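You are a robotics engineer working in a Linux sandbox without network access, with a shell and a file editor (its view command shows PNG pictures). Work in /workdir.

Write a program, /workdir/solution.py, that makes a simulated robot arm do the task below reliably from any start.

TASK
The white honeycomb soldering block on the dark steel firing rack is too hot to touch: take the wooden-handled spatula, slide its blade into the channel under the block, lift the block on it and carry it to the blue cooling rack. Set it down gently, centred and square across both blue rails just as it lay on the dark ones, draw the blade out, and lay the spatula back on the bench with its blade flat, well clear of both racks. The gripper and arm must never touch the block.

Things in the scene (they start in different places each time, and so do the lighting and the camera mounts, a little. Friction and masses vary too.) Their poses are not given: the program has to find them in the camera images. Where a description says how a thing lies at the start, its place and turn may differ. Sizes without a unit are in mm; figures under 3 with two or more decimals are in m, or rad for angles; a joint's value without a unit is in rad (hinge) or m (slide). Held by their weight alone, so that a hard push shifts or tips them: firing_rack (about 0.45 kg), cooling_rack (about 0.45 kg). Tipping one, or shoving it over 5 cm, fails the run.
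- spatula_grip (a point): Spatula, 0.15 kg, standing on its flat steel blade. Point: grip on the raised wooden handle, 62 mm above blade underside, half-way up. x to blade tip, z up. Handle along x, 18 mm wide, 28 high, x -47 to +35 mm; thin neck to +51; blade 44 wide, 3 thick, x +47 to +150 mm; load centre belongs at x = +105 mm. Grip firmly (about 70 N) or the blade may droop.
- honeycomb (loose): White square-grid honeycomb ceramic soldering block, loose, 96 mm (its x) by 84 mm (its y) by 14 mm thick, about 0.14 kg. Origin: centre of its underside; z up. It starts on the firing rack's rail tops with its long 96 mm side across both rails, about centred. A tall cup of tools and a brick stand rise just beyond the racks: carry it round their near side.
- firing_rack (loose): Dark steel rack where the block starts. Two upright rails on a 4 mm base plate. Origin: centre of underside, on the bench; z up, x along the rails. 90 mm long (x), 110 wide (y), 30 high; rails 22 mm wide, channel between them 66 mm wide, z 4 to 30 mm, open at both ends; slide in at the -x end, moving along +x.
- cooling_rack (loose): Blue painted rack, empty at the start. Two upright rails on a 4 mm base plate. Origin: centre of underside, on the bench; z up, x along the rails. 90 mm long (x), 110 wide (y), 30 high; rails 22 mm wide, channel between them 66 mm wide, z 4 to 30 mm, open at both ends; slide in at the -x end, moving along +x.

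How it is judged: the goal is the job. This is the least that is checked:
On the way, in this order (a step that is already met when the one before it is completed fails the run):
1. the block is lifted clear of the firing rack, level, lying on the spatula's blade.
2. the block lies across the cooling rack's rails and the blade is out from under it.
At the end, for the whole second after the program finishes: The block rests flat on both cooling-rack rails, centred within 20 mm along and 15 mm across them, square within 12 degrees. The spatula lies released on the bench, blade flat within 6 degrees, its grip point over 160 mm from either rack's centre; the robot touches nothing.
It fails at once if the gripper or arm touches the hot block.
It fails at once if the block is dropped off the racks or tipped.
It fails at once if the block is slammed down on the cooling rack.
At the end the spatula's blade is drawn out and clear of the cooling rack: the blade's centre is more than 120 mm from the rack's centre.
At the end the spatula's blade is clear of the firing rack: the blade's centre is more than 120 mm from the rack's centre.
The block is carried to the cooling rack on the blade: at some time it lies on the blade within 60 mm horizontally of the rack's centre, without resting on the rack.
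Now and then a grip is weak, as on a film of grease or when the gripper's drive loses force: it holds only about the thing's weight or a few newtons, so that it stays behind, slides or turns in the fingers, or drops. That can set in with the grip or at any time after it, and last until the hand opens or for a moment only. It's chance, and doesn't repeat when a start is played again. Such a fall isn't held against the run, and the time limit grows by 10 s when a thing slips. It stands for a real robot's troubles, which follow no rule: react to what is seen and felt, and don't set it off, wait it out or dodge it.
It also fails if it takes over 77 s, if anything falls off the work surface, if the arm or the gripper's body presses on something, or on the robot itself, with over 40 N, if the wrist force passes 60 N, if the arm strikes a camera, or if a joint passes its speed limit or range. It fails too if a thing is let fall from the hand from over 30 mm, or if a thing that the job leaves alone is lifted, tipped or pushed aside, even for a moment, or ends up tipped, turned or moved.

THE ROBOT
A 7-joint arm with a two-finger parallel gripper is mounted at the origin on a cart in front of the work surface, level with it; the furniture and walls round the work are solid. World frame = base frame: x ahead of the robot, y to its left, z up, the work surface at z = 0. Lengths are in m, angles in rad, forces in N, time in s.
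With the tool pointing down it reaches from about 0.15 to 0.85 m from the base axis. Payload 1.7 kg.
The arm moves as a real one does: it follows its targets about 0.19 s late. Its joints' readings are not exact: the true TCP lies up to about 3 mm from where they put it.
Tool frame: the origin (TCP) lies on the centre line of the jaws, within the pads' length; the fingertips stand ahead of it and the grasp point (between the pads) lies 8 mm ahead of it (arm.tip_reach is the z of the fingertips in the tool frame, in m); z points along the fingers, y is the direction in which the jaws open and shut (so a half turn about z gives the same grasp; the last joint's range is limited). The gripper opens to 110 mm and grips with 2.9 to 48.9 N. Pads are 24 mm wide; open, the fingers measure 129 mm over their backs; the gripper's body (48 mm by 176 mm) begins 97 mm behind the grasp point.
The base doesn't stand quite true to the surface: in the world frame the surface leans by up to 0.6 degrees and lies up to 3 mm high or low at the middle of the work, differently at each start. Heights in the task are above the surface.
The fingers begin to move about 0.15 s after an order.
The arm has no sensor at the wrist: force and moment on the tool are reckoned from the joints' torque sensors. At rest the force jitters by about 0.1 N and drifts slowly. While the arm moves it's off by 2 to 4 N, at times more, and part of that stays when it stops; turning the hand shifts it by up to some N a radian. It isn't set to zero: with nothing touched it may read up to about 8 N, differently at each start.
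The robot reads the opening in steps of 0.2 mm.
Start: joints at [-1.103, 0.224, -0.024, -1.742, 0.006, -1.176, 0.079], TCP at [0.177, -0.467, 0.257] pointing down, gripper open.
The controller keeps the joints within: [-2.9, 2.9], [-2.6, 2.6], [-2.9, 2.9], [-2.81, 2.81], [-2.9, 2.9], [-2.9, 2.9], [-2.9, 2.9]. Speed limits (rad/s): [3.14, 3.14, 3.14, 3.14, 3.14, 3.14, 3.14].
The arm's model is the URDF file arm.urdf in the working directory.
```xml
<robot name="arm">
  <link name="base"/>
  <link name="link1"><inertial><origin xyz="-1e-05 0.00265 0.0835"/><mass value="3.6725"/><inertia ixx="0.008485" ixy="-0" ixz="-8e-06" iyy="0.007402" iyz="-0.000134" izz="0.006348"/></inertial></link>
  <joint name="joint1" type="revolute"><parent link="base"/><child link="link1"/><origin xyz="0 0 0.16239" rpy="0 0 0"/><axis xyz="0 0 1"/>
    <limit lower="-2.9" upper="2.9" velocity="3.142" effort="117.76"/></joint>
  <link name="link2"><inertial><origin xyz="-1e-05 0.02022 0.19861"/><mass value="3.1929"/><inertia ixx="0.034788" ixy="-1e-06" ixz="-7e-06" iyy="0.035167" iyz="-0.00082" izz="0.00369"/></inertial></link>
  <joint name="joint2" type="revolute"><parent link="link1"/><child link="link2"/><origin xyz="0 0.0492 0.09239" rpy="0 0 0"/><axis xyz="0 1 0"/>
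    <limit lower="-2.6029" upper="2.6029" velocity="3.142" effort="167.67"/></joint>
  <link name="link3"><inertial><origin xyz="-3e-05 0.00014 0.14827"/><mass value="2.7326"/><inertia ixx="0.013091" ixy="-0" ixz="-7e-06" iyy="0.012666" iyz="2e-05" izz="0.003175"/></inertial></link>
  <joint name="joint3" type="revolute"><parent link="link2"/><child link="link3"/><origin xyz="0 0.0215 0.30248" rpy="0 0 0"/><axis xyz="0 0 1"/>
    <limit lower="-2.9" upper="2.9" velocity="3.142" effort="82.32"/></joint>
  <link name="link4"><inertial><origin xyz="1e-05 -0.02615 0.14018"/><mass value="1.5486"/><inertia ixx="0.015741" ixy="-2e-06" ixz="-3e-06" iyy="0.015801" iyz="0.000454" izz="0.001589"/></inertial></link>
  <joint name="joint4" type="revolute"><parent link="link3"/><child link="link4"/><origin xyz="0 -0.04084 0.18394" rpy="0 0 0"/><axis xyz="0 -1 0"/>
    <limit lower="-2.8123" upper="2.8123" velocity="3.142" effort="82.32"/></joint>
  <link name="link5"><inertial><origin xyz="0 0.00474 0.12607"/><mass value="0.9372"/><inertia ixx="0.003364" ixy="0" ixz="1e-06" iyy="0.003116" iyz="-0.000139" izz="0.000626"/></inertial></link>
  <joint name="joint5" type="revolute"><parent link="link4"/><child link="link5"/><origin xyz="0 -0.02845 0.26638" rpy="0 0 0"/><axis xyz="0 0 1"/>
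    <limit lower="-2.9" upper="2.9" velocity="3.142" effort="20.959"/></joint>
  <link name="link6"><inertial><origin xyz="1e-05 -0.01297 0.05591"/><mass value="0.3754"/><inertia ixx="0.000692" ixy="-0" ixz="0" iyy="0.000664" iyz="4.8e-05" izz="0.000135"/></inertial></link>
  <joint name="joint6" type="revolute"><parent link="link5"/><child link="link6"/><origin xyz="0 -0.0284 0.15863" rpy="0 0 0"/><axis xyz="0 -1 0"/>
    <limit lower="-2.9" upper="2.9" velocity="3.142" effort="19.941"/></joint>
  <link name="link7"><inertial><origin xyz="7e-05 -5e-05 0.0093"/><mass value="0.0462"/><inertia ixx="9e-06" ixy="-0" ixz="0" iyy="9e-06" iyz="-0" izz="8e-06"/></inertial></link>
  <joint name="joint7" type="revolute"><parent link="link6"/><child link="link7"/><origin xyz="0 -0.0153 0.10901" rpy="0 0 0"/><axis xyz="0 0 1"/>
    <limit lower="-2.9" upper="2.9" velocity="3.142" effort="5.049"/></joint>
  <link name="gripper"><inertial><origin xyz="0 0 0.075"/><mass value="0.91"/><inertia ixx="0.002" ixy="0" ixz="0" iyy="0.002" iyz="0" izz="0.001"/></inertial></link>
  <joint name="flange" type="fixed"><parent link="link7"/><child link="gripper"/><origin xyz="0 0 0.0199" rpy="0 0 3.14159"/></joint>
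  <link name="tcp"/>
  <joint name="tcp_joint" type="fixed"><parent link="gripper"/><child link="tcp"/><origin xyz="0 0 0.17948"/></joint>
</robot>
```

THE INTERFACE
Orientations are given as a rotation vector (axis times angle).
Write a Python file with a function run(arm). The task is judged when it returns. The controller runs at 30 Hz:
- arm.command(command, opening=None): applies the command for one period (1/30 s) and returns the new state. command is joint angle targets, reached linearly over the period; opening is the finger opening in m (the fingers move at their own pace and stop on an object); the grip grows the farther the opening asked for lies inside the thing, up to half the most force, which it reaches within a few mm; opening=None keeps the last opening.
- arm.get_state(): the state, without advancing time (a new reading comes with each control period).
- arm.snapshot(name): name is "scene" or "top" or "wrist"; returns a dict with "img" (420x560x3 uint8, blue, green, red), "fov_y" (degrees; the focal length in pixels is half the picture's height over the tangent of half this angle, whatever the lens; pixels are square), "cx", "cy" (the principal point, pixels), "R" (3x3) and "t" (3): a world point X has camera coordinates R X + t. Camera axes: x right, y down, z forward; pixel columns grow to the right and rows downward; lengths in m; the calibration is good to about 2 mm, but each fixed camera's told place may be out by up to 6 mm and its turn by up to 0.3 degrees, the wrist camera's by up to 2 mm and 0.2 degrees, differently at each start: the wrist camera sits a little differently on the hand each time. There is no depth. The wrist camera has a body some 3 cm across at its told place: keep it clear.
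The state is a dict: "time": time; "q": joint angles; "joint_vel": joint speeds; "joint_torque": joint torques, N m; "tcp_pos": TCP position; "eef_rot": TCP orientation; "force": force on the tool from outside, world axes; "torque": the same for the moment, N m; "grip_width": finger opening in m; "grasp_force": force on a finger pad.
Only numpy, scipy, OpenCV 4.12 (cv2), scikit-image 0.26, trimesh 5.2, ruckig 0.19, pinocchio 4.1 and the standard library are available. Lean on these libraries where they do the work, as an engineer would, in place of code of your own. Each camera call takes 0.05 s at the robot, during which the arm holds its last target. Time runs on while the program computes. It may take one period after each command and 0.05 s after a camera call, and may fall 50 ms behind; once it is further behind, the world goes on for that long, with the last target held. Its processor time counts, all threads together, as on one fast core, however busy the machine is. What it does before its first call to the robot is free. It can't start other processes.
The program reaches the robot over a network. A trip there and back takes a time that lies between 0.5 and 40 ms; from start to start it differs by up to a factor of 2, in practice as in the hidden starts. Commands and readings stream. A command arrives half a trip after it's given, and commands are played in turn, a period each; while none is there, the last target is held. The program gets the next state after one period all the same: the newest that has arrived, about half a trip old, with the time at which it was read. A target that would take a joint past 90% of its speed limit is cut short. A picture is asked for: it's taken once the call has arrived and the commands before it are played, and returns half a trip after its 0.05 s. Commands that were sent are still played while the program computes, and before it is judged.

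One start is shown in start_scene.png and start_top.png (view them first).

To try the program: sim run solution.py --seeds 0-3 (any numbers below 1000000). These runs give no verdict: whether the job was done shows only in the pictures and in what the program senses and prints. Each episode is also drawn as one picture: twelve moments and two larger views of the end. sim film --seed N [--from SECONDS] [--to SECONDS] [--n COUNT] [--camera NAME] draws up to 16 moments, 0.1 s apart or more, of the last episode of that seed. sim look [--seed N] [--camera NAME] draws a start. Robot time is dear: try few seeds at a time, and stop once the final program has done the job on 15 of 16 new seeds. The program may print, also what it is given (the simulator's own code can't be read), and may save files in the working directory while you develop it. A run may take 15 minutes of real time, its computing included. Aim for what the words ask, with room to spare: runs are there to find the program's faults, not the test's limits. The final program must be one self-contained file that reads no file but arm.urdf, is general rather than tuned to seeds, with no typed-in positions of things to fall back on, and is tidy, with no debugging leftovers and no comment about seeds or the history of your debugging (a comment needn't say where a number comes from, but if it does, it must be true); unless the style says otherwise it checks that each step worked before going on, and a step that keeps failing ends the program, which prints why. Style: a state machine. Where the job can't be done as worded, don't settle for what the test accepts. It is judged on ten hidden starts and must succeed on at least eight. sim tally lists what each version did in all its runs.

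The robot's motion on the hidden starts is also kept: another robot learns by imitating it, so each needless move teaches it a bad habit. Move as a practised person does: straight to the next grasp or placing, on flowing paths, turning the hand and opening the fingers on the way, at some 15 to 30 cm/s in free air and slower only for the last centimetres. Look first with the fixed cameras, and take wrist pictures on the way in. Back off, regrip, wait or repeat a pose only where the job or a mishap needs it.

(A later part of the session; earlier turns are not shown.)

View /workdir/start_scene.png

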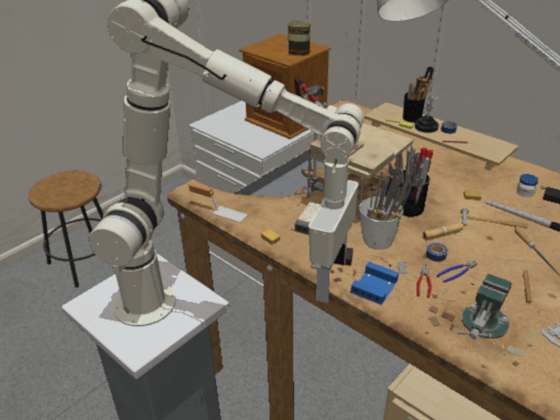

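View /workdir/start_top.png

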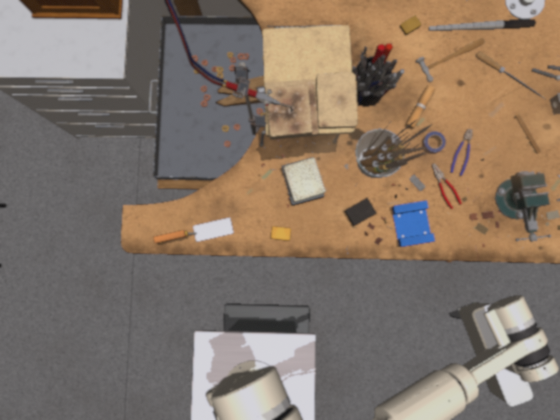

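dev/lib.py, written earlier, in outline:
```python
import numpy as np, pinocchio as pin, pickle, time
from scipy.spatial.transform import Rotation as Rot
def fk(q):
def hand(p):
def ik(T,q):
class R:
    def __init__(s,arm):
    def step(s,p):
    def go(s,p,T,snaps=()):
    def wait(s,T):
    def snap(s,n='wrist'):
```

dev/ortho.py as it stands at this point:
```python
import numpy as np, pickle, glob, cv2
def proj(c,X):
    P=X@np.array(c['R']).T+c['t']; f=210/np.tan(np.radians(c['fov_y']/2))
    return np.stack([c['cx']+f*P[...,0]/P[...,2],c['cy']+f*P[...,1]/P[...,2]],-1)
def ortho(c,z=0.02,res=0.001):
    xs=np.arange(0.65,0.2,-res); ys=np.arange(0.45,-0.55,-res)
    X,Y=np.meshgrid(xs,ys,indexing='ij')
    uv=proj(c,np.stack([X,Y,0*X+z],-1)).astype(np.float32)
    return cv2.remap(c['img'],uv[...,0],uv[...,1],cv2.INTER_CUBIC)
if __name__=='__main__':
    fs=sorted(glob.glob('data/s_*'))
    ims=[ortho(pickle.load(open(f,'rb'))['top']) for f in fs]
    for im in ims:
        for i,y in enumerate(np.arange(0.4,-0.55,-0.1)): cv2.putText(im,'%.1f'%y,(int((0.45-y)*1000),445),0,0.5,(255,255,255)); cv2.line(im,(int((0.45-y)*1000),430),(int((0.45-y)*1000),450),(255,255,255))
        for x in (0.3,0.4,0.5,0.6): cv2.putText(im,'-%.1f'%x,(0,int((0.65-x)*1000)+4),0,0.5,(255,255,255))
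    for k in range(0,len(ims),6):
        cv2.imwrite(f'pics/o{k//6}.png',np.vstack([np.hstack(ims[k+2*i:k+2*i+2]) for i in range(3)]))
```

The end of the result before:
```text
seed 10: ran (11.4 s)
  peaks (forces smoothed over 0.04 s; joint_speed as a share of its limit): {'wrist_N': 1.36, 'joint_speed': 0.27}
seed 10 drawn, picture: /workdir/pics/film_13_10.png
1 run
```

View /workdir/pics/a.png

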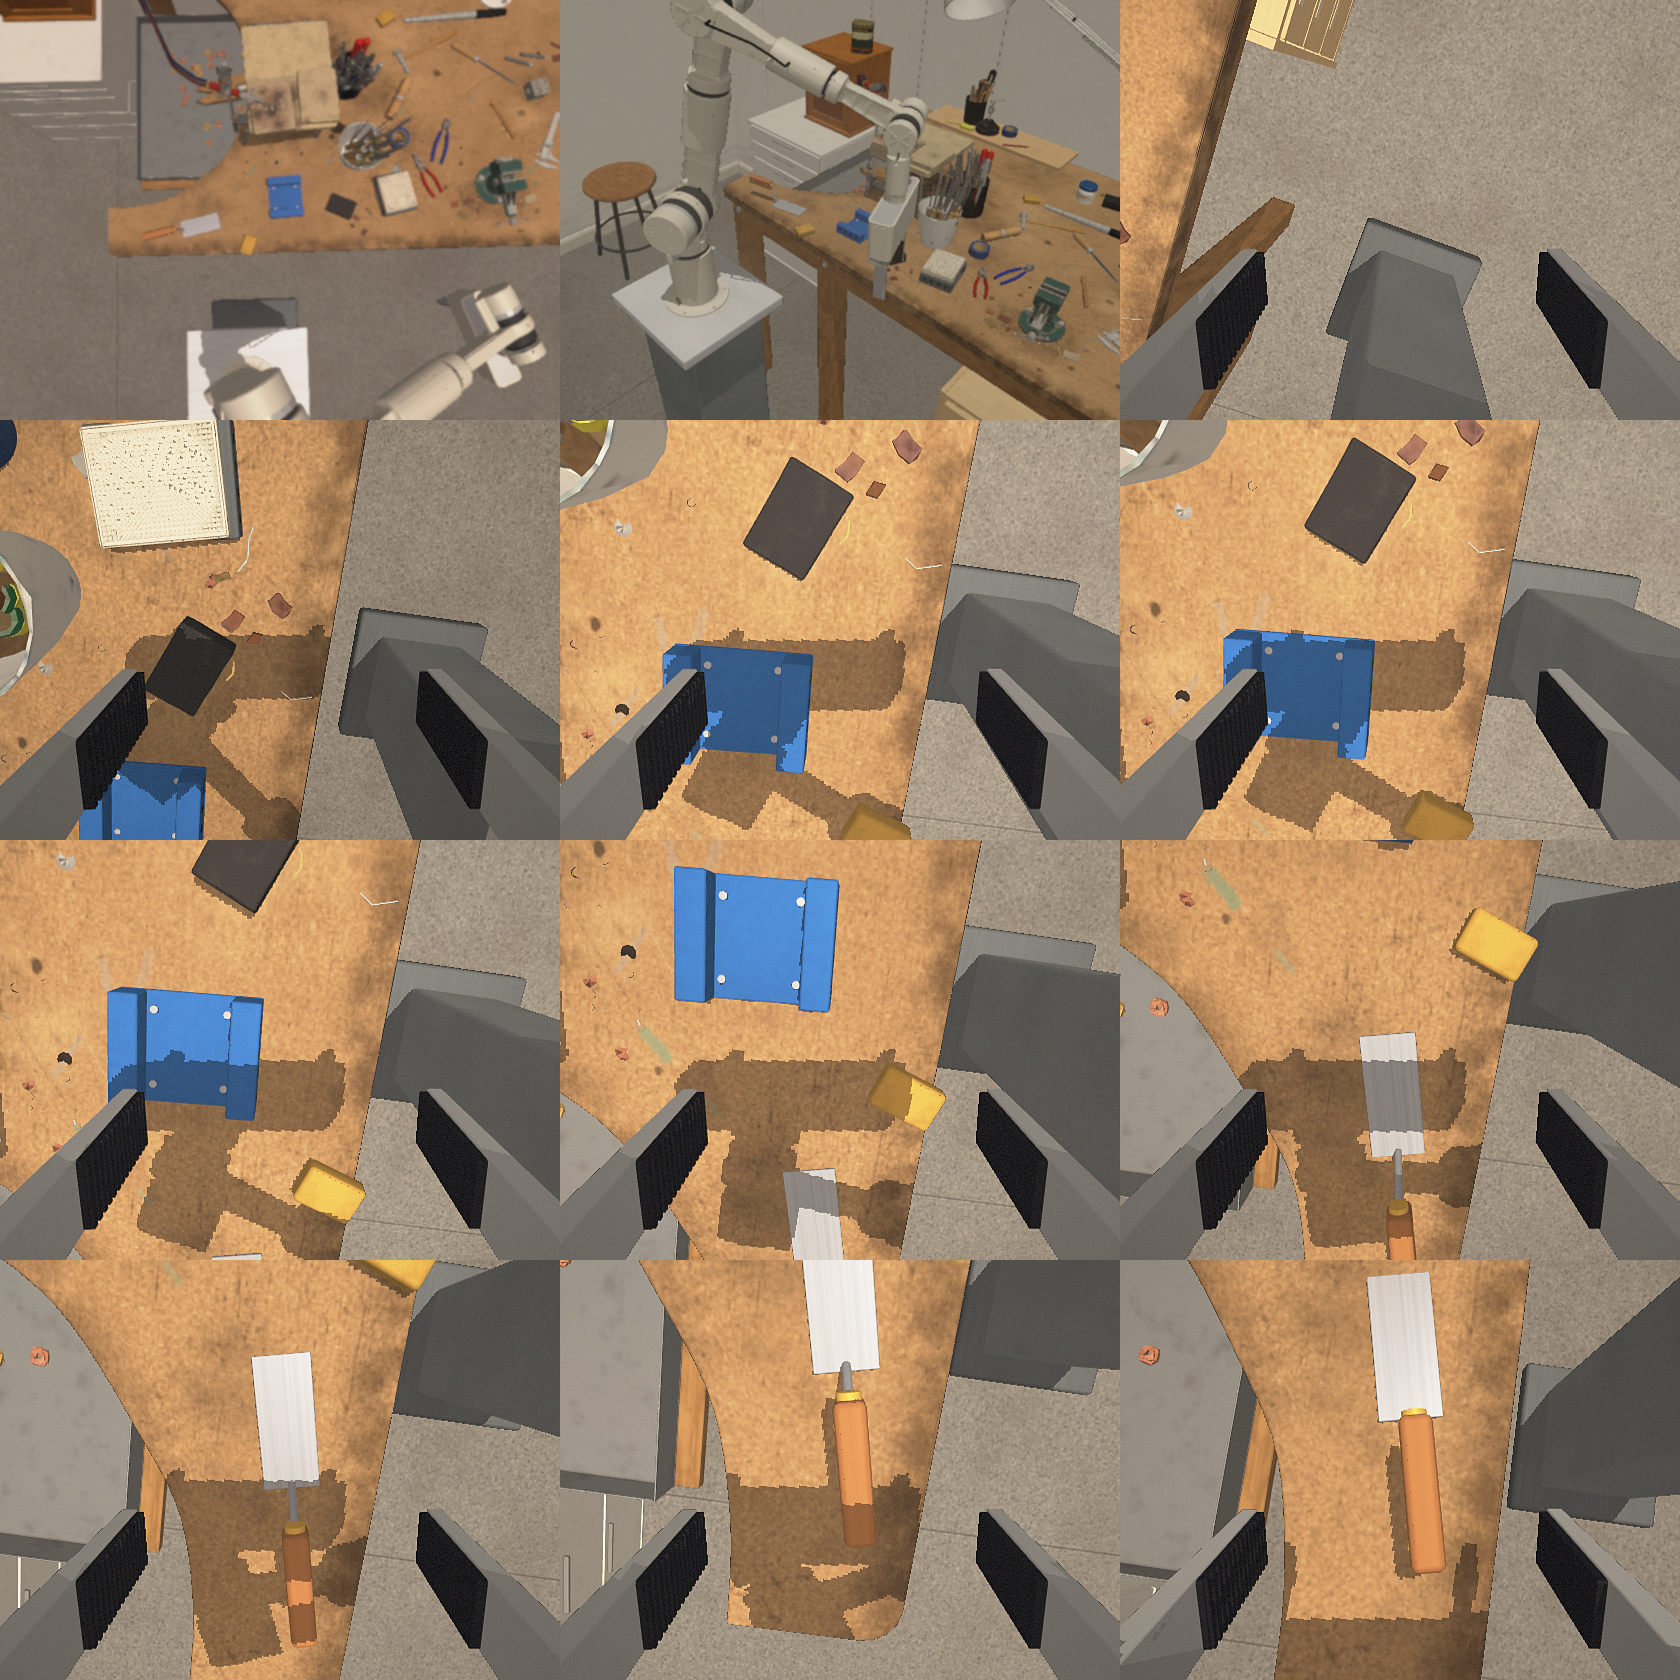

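```bash
cd /workdir; python3 - <<'E'
import sys; sys.path.insert(0,'dev')
from lib import *
import cv2
np.set_printoptions(precision=4,suppress=True,linewidth=170)
log,p=pickle.load(open('data/e1.pkl','rb'))
for c in p[2:]:
    C=np.eye(4); C[:3,:3]=c['R'];C[:3,3]=c['t']; C=np.linalg.inv(C)
    o=[]
    for k in('before','after'):
        H=np.linalg.inv(fk(c[k]['q']))@C; o+=[round(c[k]['time'],3),H[:3,3]]
    print(*o,Rot.from_matrix(H[:3,:3]).as_euler('ZYX',degrees=True), list(c.keys()) if c is p[2] else '')
for s in log[::4]: print(round(s['time'],3),s['p'][:3],(s['tcp_pos']-s['p'][:3])*1000,s['force'],s['torque'])
cv2.imwrite('pics/a.png',np.vstack([np.hstack([cv2.resize(p[3]['img'][0:210,40:320],None,fx=3,fy=3,interpolation=cv2.INTER_CUBIC),cv2.resize(p[7]['img'][0:210,60:340],None,fx=3,fy=3,interpolation=cv2.INTER_CUBIC)]),np.hstack([cv2.resize(p[10]['img'][80:290,140:420],None,fx=3,fy=3,interpolation=cv2.INTER_CUBIC),cv2.resize(p[1]['img'][160:265,170:310],None,fx=6,fy=6,interpolation=cv2.INTER_CUBIC)])]))
E
```

View /workdir/pics/a.png

```text
0.15 [ 0.0726 -0.0009 -0.1586] 0.233 [ 0.0727 -0.001  -0.1586] [ 89.9857  -0.0029 -14.3884] ['img', 'fov_y', 'cx', 'cy', 'R', 't', 'before', 'after', 'name']
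2.333 [ 0.0726 -0.001  -0.1586] 2.417 [ 0.0727 -0.0009 -0.1586] [ 89.989   -0.0028 -14.3857] 
3.917 [ 0.0726 -0.001  -0.1586] 4.0 [ 0.0727 -0.0009 -0.1586] [ 89.9958  -0.0035 -14.3904] 
4.5 [ 0.0698 -0.0013 -0.1586] 4.583 [ 0.0779 -0.0002 -0.1586] [ 89.9847  -0.0026 -14.3897] 
4.883 [ 0.0657 -0.0019 -0.1585] 4.967 [ 0.0841  0.0007 -0.1586] [ 89.9845  -0.0008 -14.3867] 
5.267 [ 0.0632 -0.0023 -0.1586] 5.35 [ 0.0874  0.0012 -0.1586] [ 90.005    0.0021 -14.3841] 
5.75 [ 0.0643 -0.0022 -0.1586] 5.833 [ 0.0846  0.0008 -0.1585] [ 90.0164   0.0096 -14.388 ] 
6.833 [ 0.0726 -0.001  -0.1586] 6.917 [ 0.0727 -0.0009 -0.1586] [ 89.9896  -0.003  -14.389 ] 
8.417 [ 0.0726 -0.001  -0.1586] 8.5 [ 0.0727 -0.001  -0.1586] [ 89.9936  -0.0012 -14.3914] 
10.0 [ 0.0726 -0.001  -0.1586] 10.083 [ 0.0727 -0.001  -0.1586] [ 89.9959  -0.0058 -14.3984] 
0.267 [ 0.1774 -0.4672  0.2569] [-0.0175 -0.0245  0.0363] [1.9486 5.5125 3.2941] [-0.3538  0.7511 -1.0587]
0.4 [ 0.1795 -0.4658  0.2567] [-2.1365 -1.3233  0.1964] [1.9549 5.6117 3.1864] [-0.356   0.7535 -1.0628]
0.533 [ 0.1882 -0.4605  0.2561] [-10.1848  -6.4435   0.5555] [1.5101 5.8497 2.2171] [-0.4629  0.5844 -1.1215]
0.667 [ 0.2056 -0.4498  0.2547] [-22.4828 -13.9074   1.2402] [2.0996 4.146  3.0302] [-0.2535  0.8044 -0.895 ]
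0.8 [ 0.2312 -0.434   0.2528] [-35.6381 -22.068    2.4432] [-0.4816  3.6887  4.4322] [-0.1204  0.7731 -0.647 ]
0.933 [ 0.2629 -0.4145  0.2504] [-46.7376 -29.0954   3.3756] [0.3701 5.8487 2.3458] [-0.4684  0.4904 -1.0639]
1.067 [ 0.2974 -0.3932  0.2478] [-53.4659 -33.4499   3.9707] [1.6292 5.2147 2.7362] [-0.3331  0.6495 -0.9975]
1.2 [ 0.3309 -0.3726  0.2452] [-54.5435 -34.2692   4.9221] [1.8817 6.0496 3.9333] [-0.3508  0.7682 -1.1489]
1.333 [ 0.3599 -0.3547  0.243 ] [-50.5384 -30.5556   4.0111] [-0.1534  4.5212  4.3765] [-0.0537  0.6921 -0.6916]
1.467 [ 0.3816 -0.3414  0.2414] [-40.7674 -24.5045   3.2666] [2.3512 5.9674 4.6714] [-0.1352  0.9149 -1.091 ]
1.6 [ 0.3945 -0.3334  0.2404] [-27.8312 -16.3374   2.2546] [1.5559 4.235  1.7593] [-0.2182  0.375  -0.7324]
1.733 [ 0.3995 -0.3303  0.24  ] [-14.5803  -7.9358   1.1284] [1.3477 5.4024 3.1528] [-0.1775  0.5279 -0.8533]
1.867 [ 0.4  -0.33  0.24] [-4.859  -2.1482  0.389 ] [-0.2748  4.8741  4.4494] [-0.0064  0.5825 -0.6219]
2.0 [ 0.4  -0.33  0.24] [-1.2458 -0.4975  0.1379] [-0.198   6.411   3.2378] [-0.3104  0.442  -0.9412]
2.133 [ 0.4  -0.33  0.24] [-0.4689 -0.3309  0.0959] [-0.1539  7.2824  2.4005] [-0.4864  0.3547 -1.0725]
2.267 [ 0.4  -0.33  0.24] [-0.2455 -0.3306  0.0661] [-0.2617  6.5935  2.9445] [-0.3746  0.4016 -0.9526]
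2.483 [ 0.4001 -0.3297  0.2399] [-0.1723 -0.4568  0.1132] [0.2957 6.1305 3.136 ] [-0.3026  0.5084 -0.9453]
2.617 [ 0.4017 -0.3225  0.2377] [-1.6513 -7.471   2.3153] [0.4895 5.9476 3.2931] [-0.2914  0.5696 -0.9681]
2.75 [ 0.4063 -0.3027  0.2316] [ -4.891  -24.3113   7.3782] [0.2181 4.1161 3.4159] [-0.2175  0.5153 -0.7468]
2.883 [ 0.4131 -0.2731  0.2225] [ -8.9702 -41.0044  11.9972] [0.8404 4.6794 2.6688] [-0.318   0.4838 -0.884 ]
3.017 [ 0.4205 -0.2413  0.2127] [-10.8984 -48.9199  14.7167] [0.398  4.3232 4.3184] [-0.076   0.677  -0.7258]
3.15 [ 0.4263 -0.2158  0.2049] [ -9.7769 -44.3229  13.4987] [1.869  5.0022 4.519 ] [-0.0453  0.8666 -0.9348]
3.283 [ 0.4294 -0.2025  0.2008] [ -6.4261 -28.7713   8.8588] [0.9013 6.818  4.1643] [-0.1719  0.7167 -1.0253]
3.417 [ 0.43 -0.2   0.2 ] [ -2.5509 -10.8413   3.4365] [0.541  6.5241 3.6463] [-0.1393  0.6284 -0.9118]
3.55 [ 0.43 -0.2   0.2 ] [-0.4632 -2.1129  0.7644] [2.0119 6.0441 1.8328] [-0.348   0.453  -1.0275]
3.683 [ 0.43 -0.2   0.2 ] [ 0.0522 -0.4696  0.2258] [2.3236 4.8434 4.0319] [-0.0858  0.8213 -0.94  ]
3.817 [ 0.43 -0.2   0.2 ] [ 0.031  -0.3004  0.0434] [2.751  4.8656 4.2115] [-0.0598  0.9229 -1.0021]
4.033 [ 0.43 -0.2   0.2 ] [-0.0235 -0.2193  0.0166] [2.5809 4.9001 3.6528] [-0.115   0.8142 -0.987 ]
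4.167 [ 0.43   -0.1983  0.2   ] [ 0.06   -1.7597  0.0305] [2.4023 5.011  3.6626] [-0.1488  0.7749 -0.9977]
4.3 [ 0.43  -0.191  0.2  ] [ 0.0253 -8.3695 -0.0143] [2.6821 5.9179 3.3067] [-0.3038  0.75   -1.1812]
4.433 [ 0.43   -0.1757  0.2   ] [ -0.0576 -19.5683  -0.0401] [1.2455 4.3737 2.9681] [-0.2126  0.5805 -0.8531]
4.65 [ 0.43   -0.1518  0.2   ] [ -0.0865 -22.8258  -0.0255] [0.2048 5.6714 2.2295] [-0.2624  0.3604 -0.8154]
4.783 [ 0.43 -0.12  0.2 ] [  0.1799 -41.9304   0.1588] [-0.099   5.3848  1.7939] [-0.4979  0.285  -0.9339]
5.0 [ 0.43   -0.0821  0.2   ] [  0.3649 -36.3562   0.0028] [2.8897 4.878  3.274 ] [-0.0314  0.7713 -0.8976]
5.133 [ 0.43   -0.0406  0.2   ] [  0.2064 -54.0736   0.2144] [1.1135 3.7596 4.5397] [-0.0615  0.8188 -0.8021]
5.267 [0.43   0.0017 0.2   ] [  0.4931 -65.8301   0.1088] [0.7984 4.1777 1.8867] [-0.3052  0.3942 -0.7997]
5.483 [0.43   0.0417 0.2   ] [  0.3774 -49.5107   0.2603] [-0.7083  5.5938  4.1411] [-0.1502  0.5557 -0.7734]
5.617 [0.43   0.0768 0.2   ] [ -0.1769 -56.6982   0.2002] [0.0621 3.2048 4.306 ] [ 0.0366  0.6783 -0.5582]
5.75 [0.43   0.1048 0.2   ] [ -0.2303 -50.1454   0.293 ] [-0.2511  4.5384  3.7375] [-0.0669  0.5183 -0.6263]
5.967 [0.43   0.1244 0.2   ] [ -0.2856 -26.3564   0.3351] [1.3626 5.3233 2.9927] [-0.1969  0.5843 -0.8928]
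6.1 [0.43   0.1355 0.2   ] [ -0.2595 -22.1886   0.2628] [-0.0643  4.2561  3.0716] [-0.1183  0.4797 -0.6581]
6.233 [0.43   0.1396 0.2   ] [  0.1583 -11.9337   0.1622] [0.2604 7.7725 2.9882] [-0.4295  0.4731 -1.1539]
6.367 [0.43 0.14 0.2 ] [ 0.0715 -4.0224 -0.0581] [0.2634 6.7999 3.359 ] [-0.2876  0.5409 -1.0098]
6.5 [0.43 0.14 0.2 ] [ 0.0084 -1.1834 -0.0556] [0.5541 5.9181 4.6343] [-0.1174  0.7479 -0.9312]
6.633 [0.43 0.14 0.2 ] [ 0.033  -0.6296 -0.0045] [1.426  5.2311 4.5749] [-0.0773  0.8458 -0.9419]
6.767 [0.43 0.14 0.2 ] [ 0.0598 -0.4455  0.0384] [1.3    5.0413 4.5587] [-0.0582  0.8067 -0.8859]
6.983 [0.43   0.1402 0.1999] [ 0.0816 -0.4736  0.1127] [1.2303 5.3763 4.0365] [-0.1244  0.7248 -0.918 ]
7.117 [0.429  0.1452 0.1977] [ 1.0315 -5.341   2.2777] [1.2706 4.6868 4.0341] [-0.1026  0.7074 -0.8529]
7.25 [0.4262 0.1589 0.1916] [  3.3225 -16.7194   7.6425] [1.3613 5.104  4.5347] [-0.147   0.8158 -0.9758]
7.383 [0.4221 0.1794 0.1825] [  6.6342 -28.0223  13.3   ] [1.0065 6.2789 3.6599] [-0.3716  0.5611 -1.086 ]
7.517 [0.4177 0.2014 0.1727] [  7.3429 -33.7513  15.3733] [-0.5438  2.9691  4.0558] [ 0.0284  0.5242 -0.4398]
7.65 [0.4142 0.219  0.1649] [  6.509  -30.5821  13.7795] [1.1677 5.8358 3.802 ] [-0.1987  0.684  -0.9768]
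7.783 [0.4123 0.2283 0.1608] [  3.6099 -20.33     8.5562] [1.9765 6.7153 2.082 ] [-0.4048  0.544  -1.1575]
7.917 [0.412 0.23  0.16 ] [ 0.6916 -8.1786  2.8439] [0.5314 6.5703 3.9131] [-0.1875  0.6799 -0.9928]
8.05 [0.412 0.23  0.16 ] [-0.0904 -1.912   0.5135] [0.8718 5.1083 4.2013] [-0.0362  0.7588 -0.8199]
8.183 [0.412 0.23  0.16 ] [-0.031  -0.5294  0.1908] [1.4093 6.3672 4.2363] [-0.1923  0.786  -1.0658]
8.317 [0.412 0.23  0.16 ] [ 0.0651 -0.2707  0.1923] [1.7489 6.1953 4.4891] [-0.1665  0.8643 -1.1139]
8.533 [0.412 0.23  0.16 ] [ 0.0517 -0.0876  0.088 ] [0.9897 6.2005 4.5138] [-0.1781  0.7947 -1.049 ]
8.667 [0.412  0.2307 0.1593] [ 0.0324 -0.6691  0.774 ] [1.08   6.1217 5.446 ] [-0.0906  0.9273 -1.0312]
8.8 [0.412  0.2333 0.1567] [ 0.1655 -2.561   2.979 ] [-0.8614  4.4634  3.5652] [-0.1241  0.4283 -0.6134]
8.933 [0.412  0.2375 0.1525] [ 0.2507 -5.7971  5.8428] [1.2483 3.9887 4.3918] [ 0.025   0.7724 -0.787 ]
9.067 [0.412  0.2425 0.1475] [ 0.0486 -7.5307  7.476 ] [2.3338 3.1054 4.8203] [ 0.2404  0.9101 -0.7518]
9.2 [0.412  0.2467 0.1433] [-0.2159 -7.1641  7.1211] [1.8858 5.2122 1.8718] [-0.074   0.453  -1.0089]
9.333 [0.412  0.2493 0.1407] [-0.4415 -4.7231  4.7609] [2.6895 4.0687 1.2194] [ 0.0722  0.4253 -0.9337]
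9.467 [0.412 0.25  0.14 ] [-0.4601 -1.5038  1.6596] [0.923  6.0854 1.5581] [ 0.107   0.3608 -1.0152]
9.6 [0.412 0.25  0.14 ] [-0.4141  0.2296 -0.1102] [0.9437 5.8608 1.324 ] [ 0.1241  0.3239 -0.9946]
9.733 [0.412 0.25  0.14 ] [-0.1935  0.1712 -0.0657] [0.4164 5.722  3.1445] [ 0.3559  0.5553 -0.9274]
9.867 [0.412 0.25  0.14 ] [ 0.0355 -0.0777  0.2594] [-0.364   5.7694  3.504 ] [ 0.3668  0.5498 -0.8433]
10.0 [0.412 0.25  0.14 ] [ 0.0688 -0.0774  0.2393] [-0.6494  5.8221  3.8149] [ 0.418   0.5799 -0.803 ]
```

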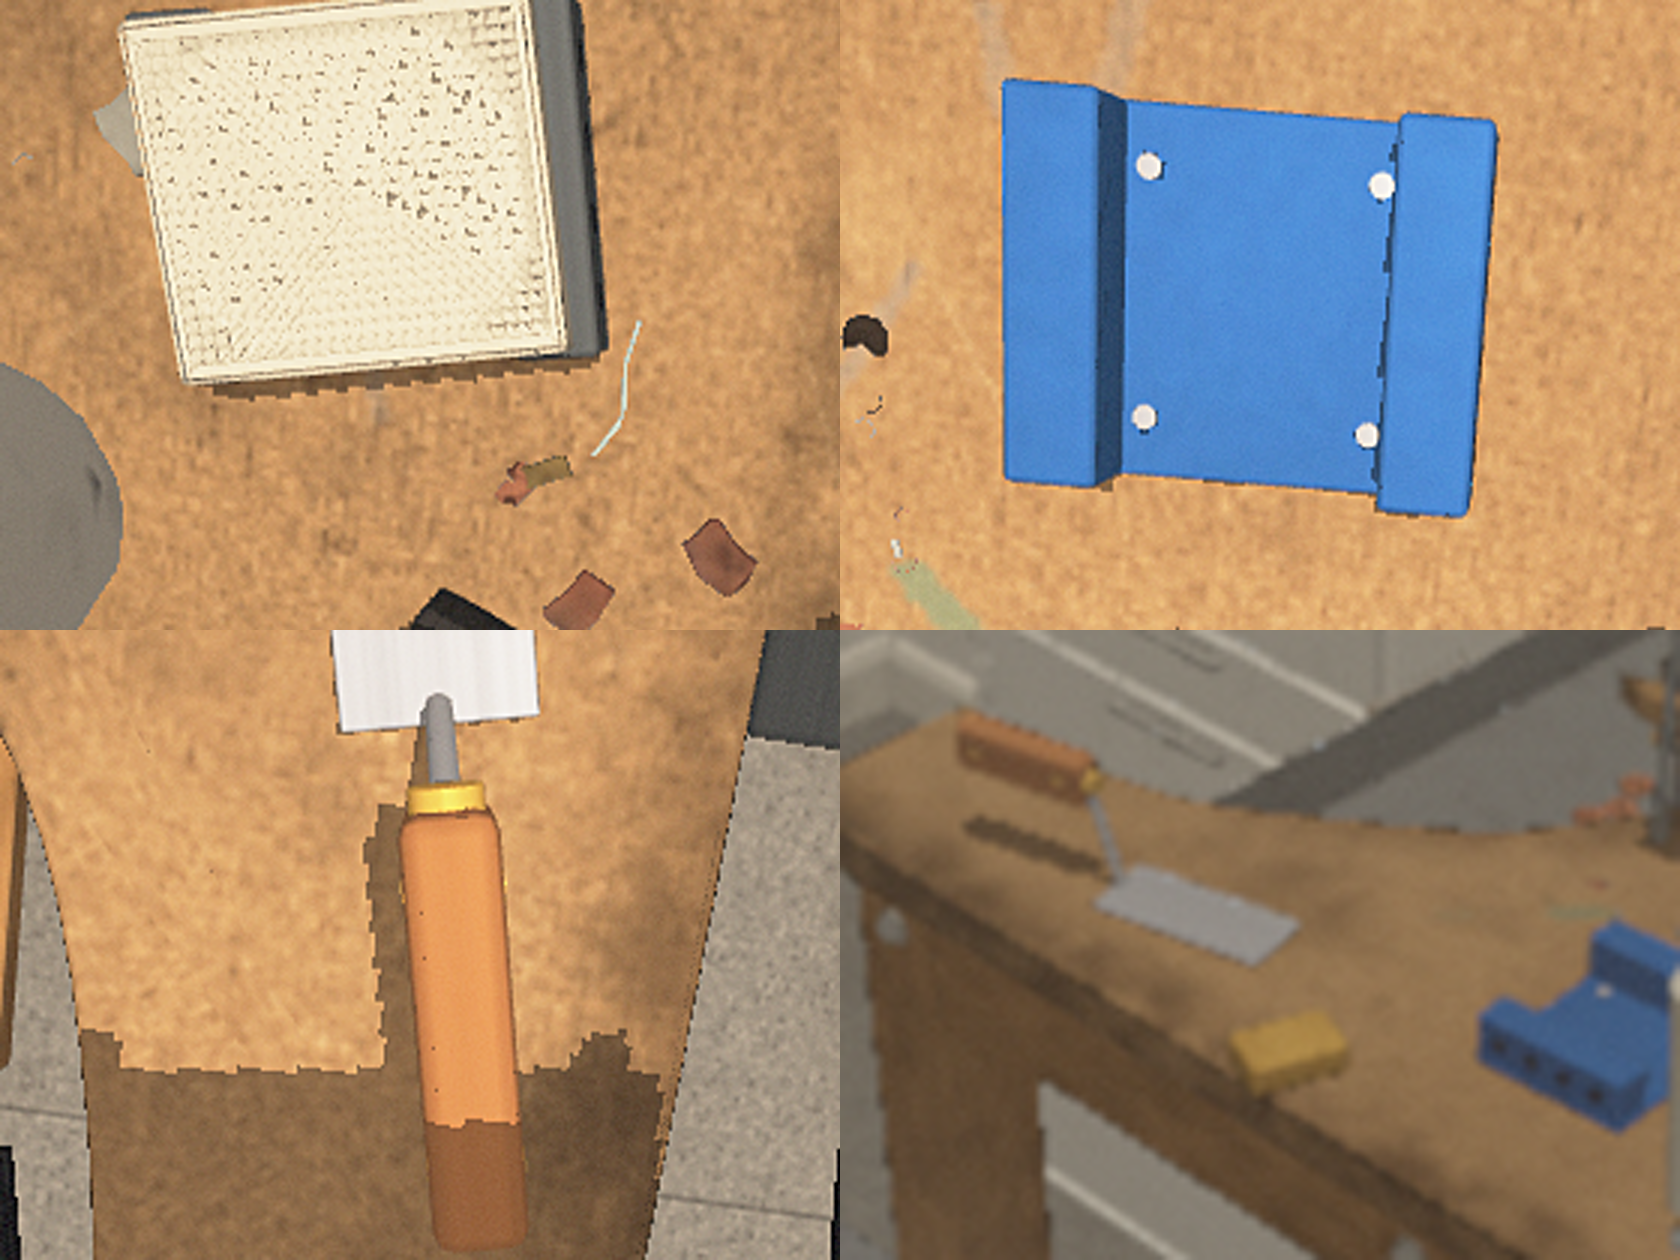

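```bash
cd /workdir; python3 - <<'E'
import sys; sys.path.insert(0,'dev')
from lib import *
from ortho import proj
import cv2
from scipy.optimize import least_squares
np.set_printoptions(precision=4,suppress=True,linewidth=170)
log,p=pickle.load(open('data/e1.pkl','rb'))
def tri(obs):
    r=least_squares(lambda X:np.concatenate([proj(p[i],X)-uv for i,uv in obs]),[.45,-.1,0]); return r.x,np.abs(r.fun).max()
# black block corners
print('black',tri([(3,(187,197)),(4,(234,37))]),tri([(3,(236,223)),(4,(293,75))]),tri([(3,(194,295)),(4,(243,160)),(6,(254,73))]),tri([(3,(146,266)),(4,(183,124)),(6,(192,31))]))
print('yellow',tri([(6,(312,320)),(7,(330,223)),(8,(357,68))]))
# screws
def screws(i):
    im=p[i]['img'].astype(int); blue=(im[...,0]-im[...,2]>40).astype(np.uint8)
    cs,h=cv2.findContours(blue,cv2.RETR_CCOMP,cv2.CHAIN_APPROX_NONE)
    o=[c[:,0].mean(0) for c,hh in zip(cs,h[0]) if hh[3]>=0 and 25<cv2.contourArea(c)<150]
    return o
for i in (4,5,6,7): print(i,np.array(screws(i)).ravel())
S={i:screws(i) for i in(4,5,6,7)}
for uv in S[7]:
    X=least_squares(lambda X:proj(p[7],np.r_[X,0.005])-uv,[.45,-.1]).x; X=np.r_[X,.005]
    obs=[(i,min(S[i],key=lambda s:np.linalg.norm(s-proj(p[i],X)))) for i in S]
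    obs=[(i,s) for i,s in obs if np.linalg.norm(s-proj(p[i],X))<8]
    print(len(obs),tri(obs))
# straightness of the bench edge
for i in (4,6,8,9,10):
    im=p[i]['img'].astype(float); f=im[...,0]/(im[...,2]+1)
    pts=[]
    for v in range(5,240 if i<10 else 200,3):
        row=f[v]; u=[u for u in range(300,470) if (row[u:u+6]>.75).all() and (row[u-8:u-2]<.65).all()]
        if u: pts.append((v,u[-1] if i<8 else u[0]))
    pts=np.array(pts); c=np.polyfit(pts[:,0],pts[:,1],2); print(i,len(pts),c,np.std(np.polyval(c,pts[:,0])-pts[:,1]), c[0]*120**2)
# pad corners in hand frame
c=p[2]; H=fk(c['before']['q'])
for uv in [(418,288),(420,253),(488,320),(482,390),(147,303),(143,253),(77,325),(82,390)]:
    y=0.055*(1 if uv[0]>280 else -1)
    r=least_squares(lambda a:proj(c,(H@[a[0],y,a[1],1])[:3])-uv,[0,0]); print(uv,r.x,r.cost)
E
```

View /workdir/pics/film_13_10.png

```text
black (array([ 0.4791, -0.3006,  0.008 ]), np.float64(0.4862308736286991)) (array([ 0.4348, -0.2811,  0.0008]), np.float64(0.4489536254826021)) (array([ 0.4623, -0.2166,  0.0189]), np.float64(0.7112569054545475)) (array([ 0.507 , -0.2374,  0.0191]), np.float64(1.069531492816921))
yellow (array([ 0.3906, -0.029 ,  0.0051]), np.float64(1.0339304420153894))
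4 [214.08 318.68 146.5  313.5  217.52 250.24 147.28 244.72]
5 [215.375  305.4583 219.16   235.72   148.24   230.28  ]
6 [222.72   248.72   152.28   243.36   226.5    174.5417 153.68   168.68  ]
7 [235.64   144.68   161.1538 138.5    240.1154  61.5385 162.8571  54.9286]
4 (array([ 0.471 , -0.0796,  0.0034]), np.float64(0.6761725168911141))
3 (array([ 0.5268, -0.0765,  0.0032]), np.float64(0.4890286703654567))
4 (array([ 0.4745, -0.1396,  0.0029]), np.float64(0.5364393063935324))
4 (array([ 0.5302, -0.1364,  0.003 ]), np.float64(0.6791064993338694))
4 79 [ -0.      -0.1964 422.3131] 0.2913671291725631 -0.09357730876690094
6 79 [  0.      -0.2005 422.9562] 0.2989485808216622 0.23117997801574333
8 79 [ -0.0005  -0.0751 419.7556] 3.9067238294247795 -7.523559422293374
9 79 [  0.0006  -0.354  429.4548] 11.622789838850304 8.638431423241682
10 65 [ -0.      -0.1943 410.9906] 0.29742924442444635 -0.008449262180937334
(418, 288) [-0.0079  0.0215] 1.1793786077416215e-25
(420, 253) [0.007  0.0224] 1.0097419586828951e-26
(488, 320) [ 0.0111 -0.042 ] 8.86957336507055e-25
(482, 390) [-0.0098 -0.0433] 1.6155871338926322e-27
(147, 303) [-0.0111  0.0143] 4.0389678347315804e-28
(143, 253) [0.01   0.0141] 1.6155871338926322e-27
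(77, 325) [ 0.0118 -0.0461] 3.6350710512584224e-27
(82, 390) [-0.0067 -0.0476] 4.4864854708198396e-24
```

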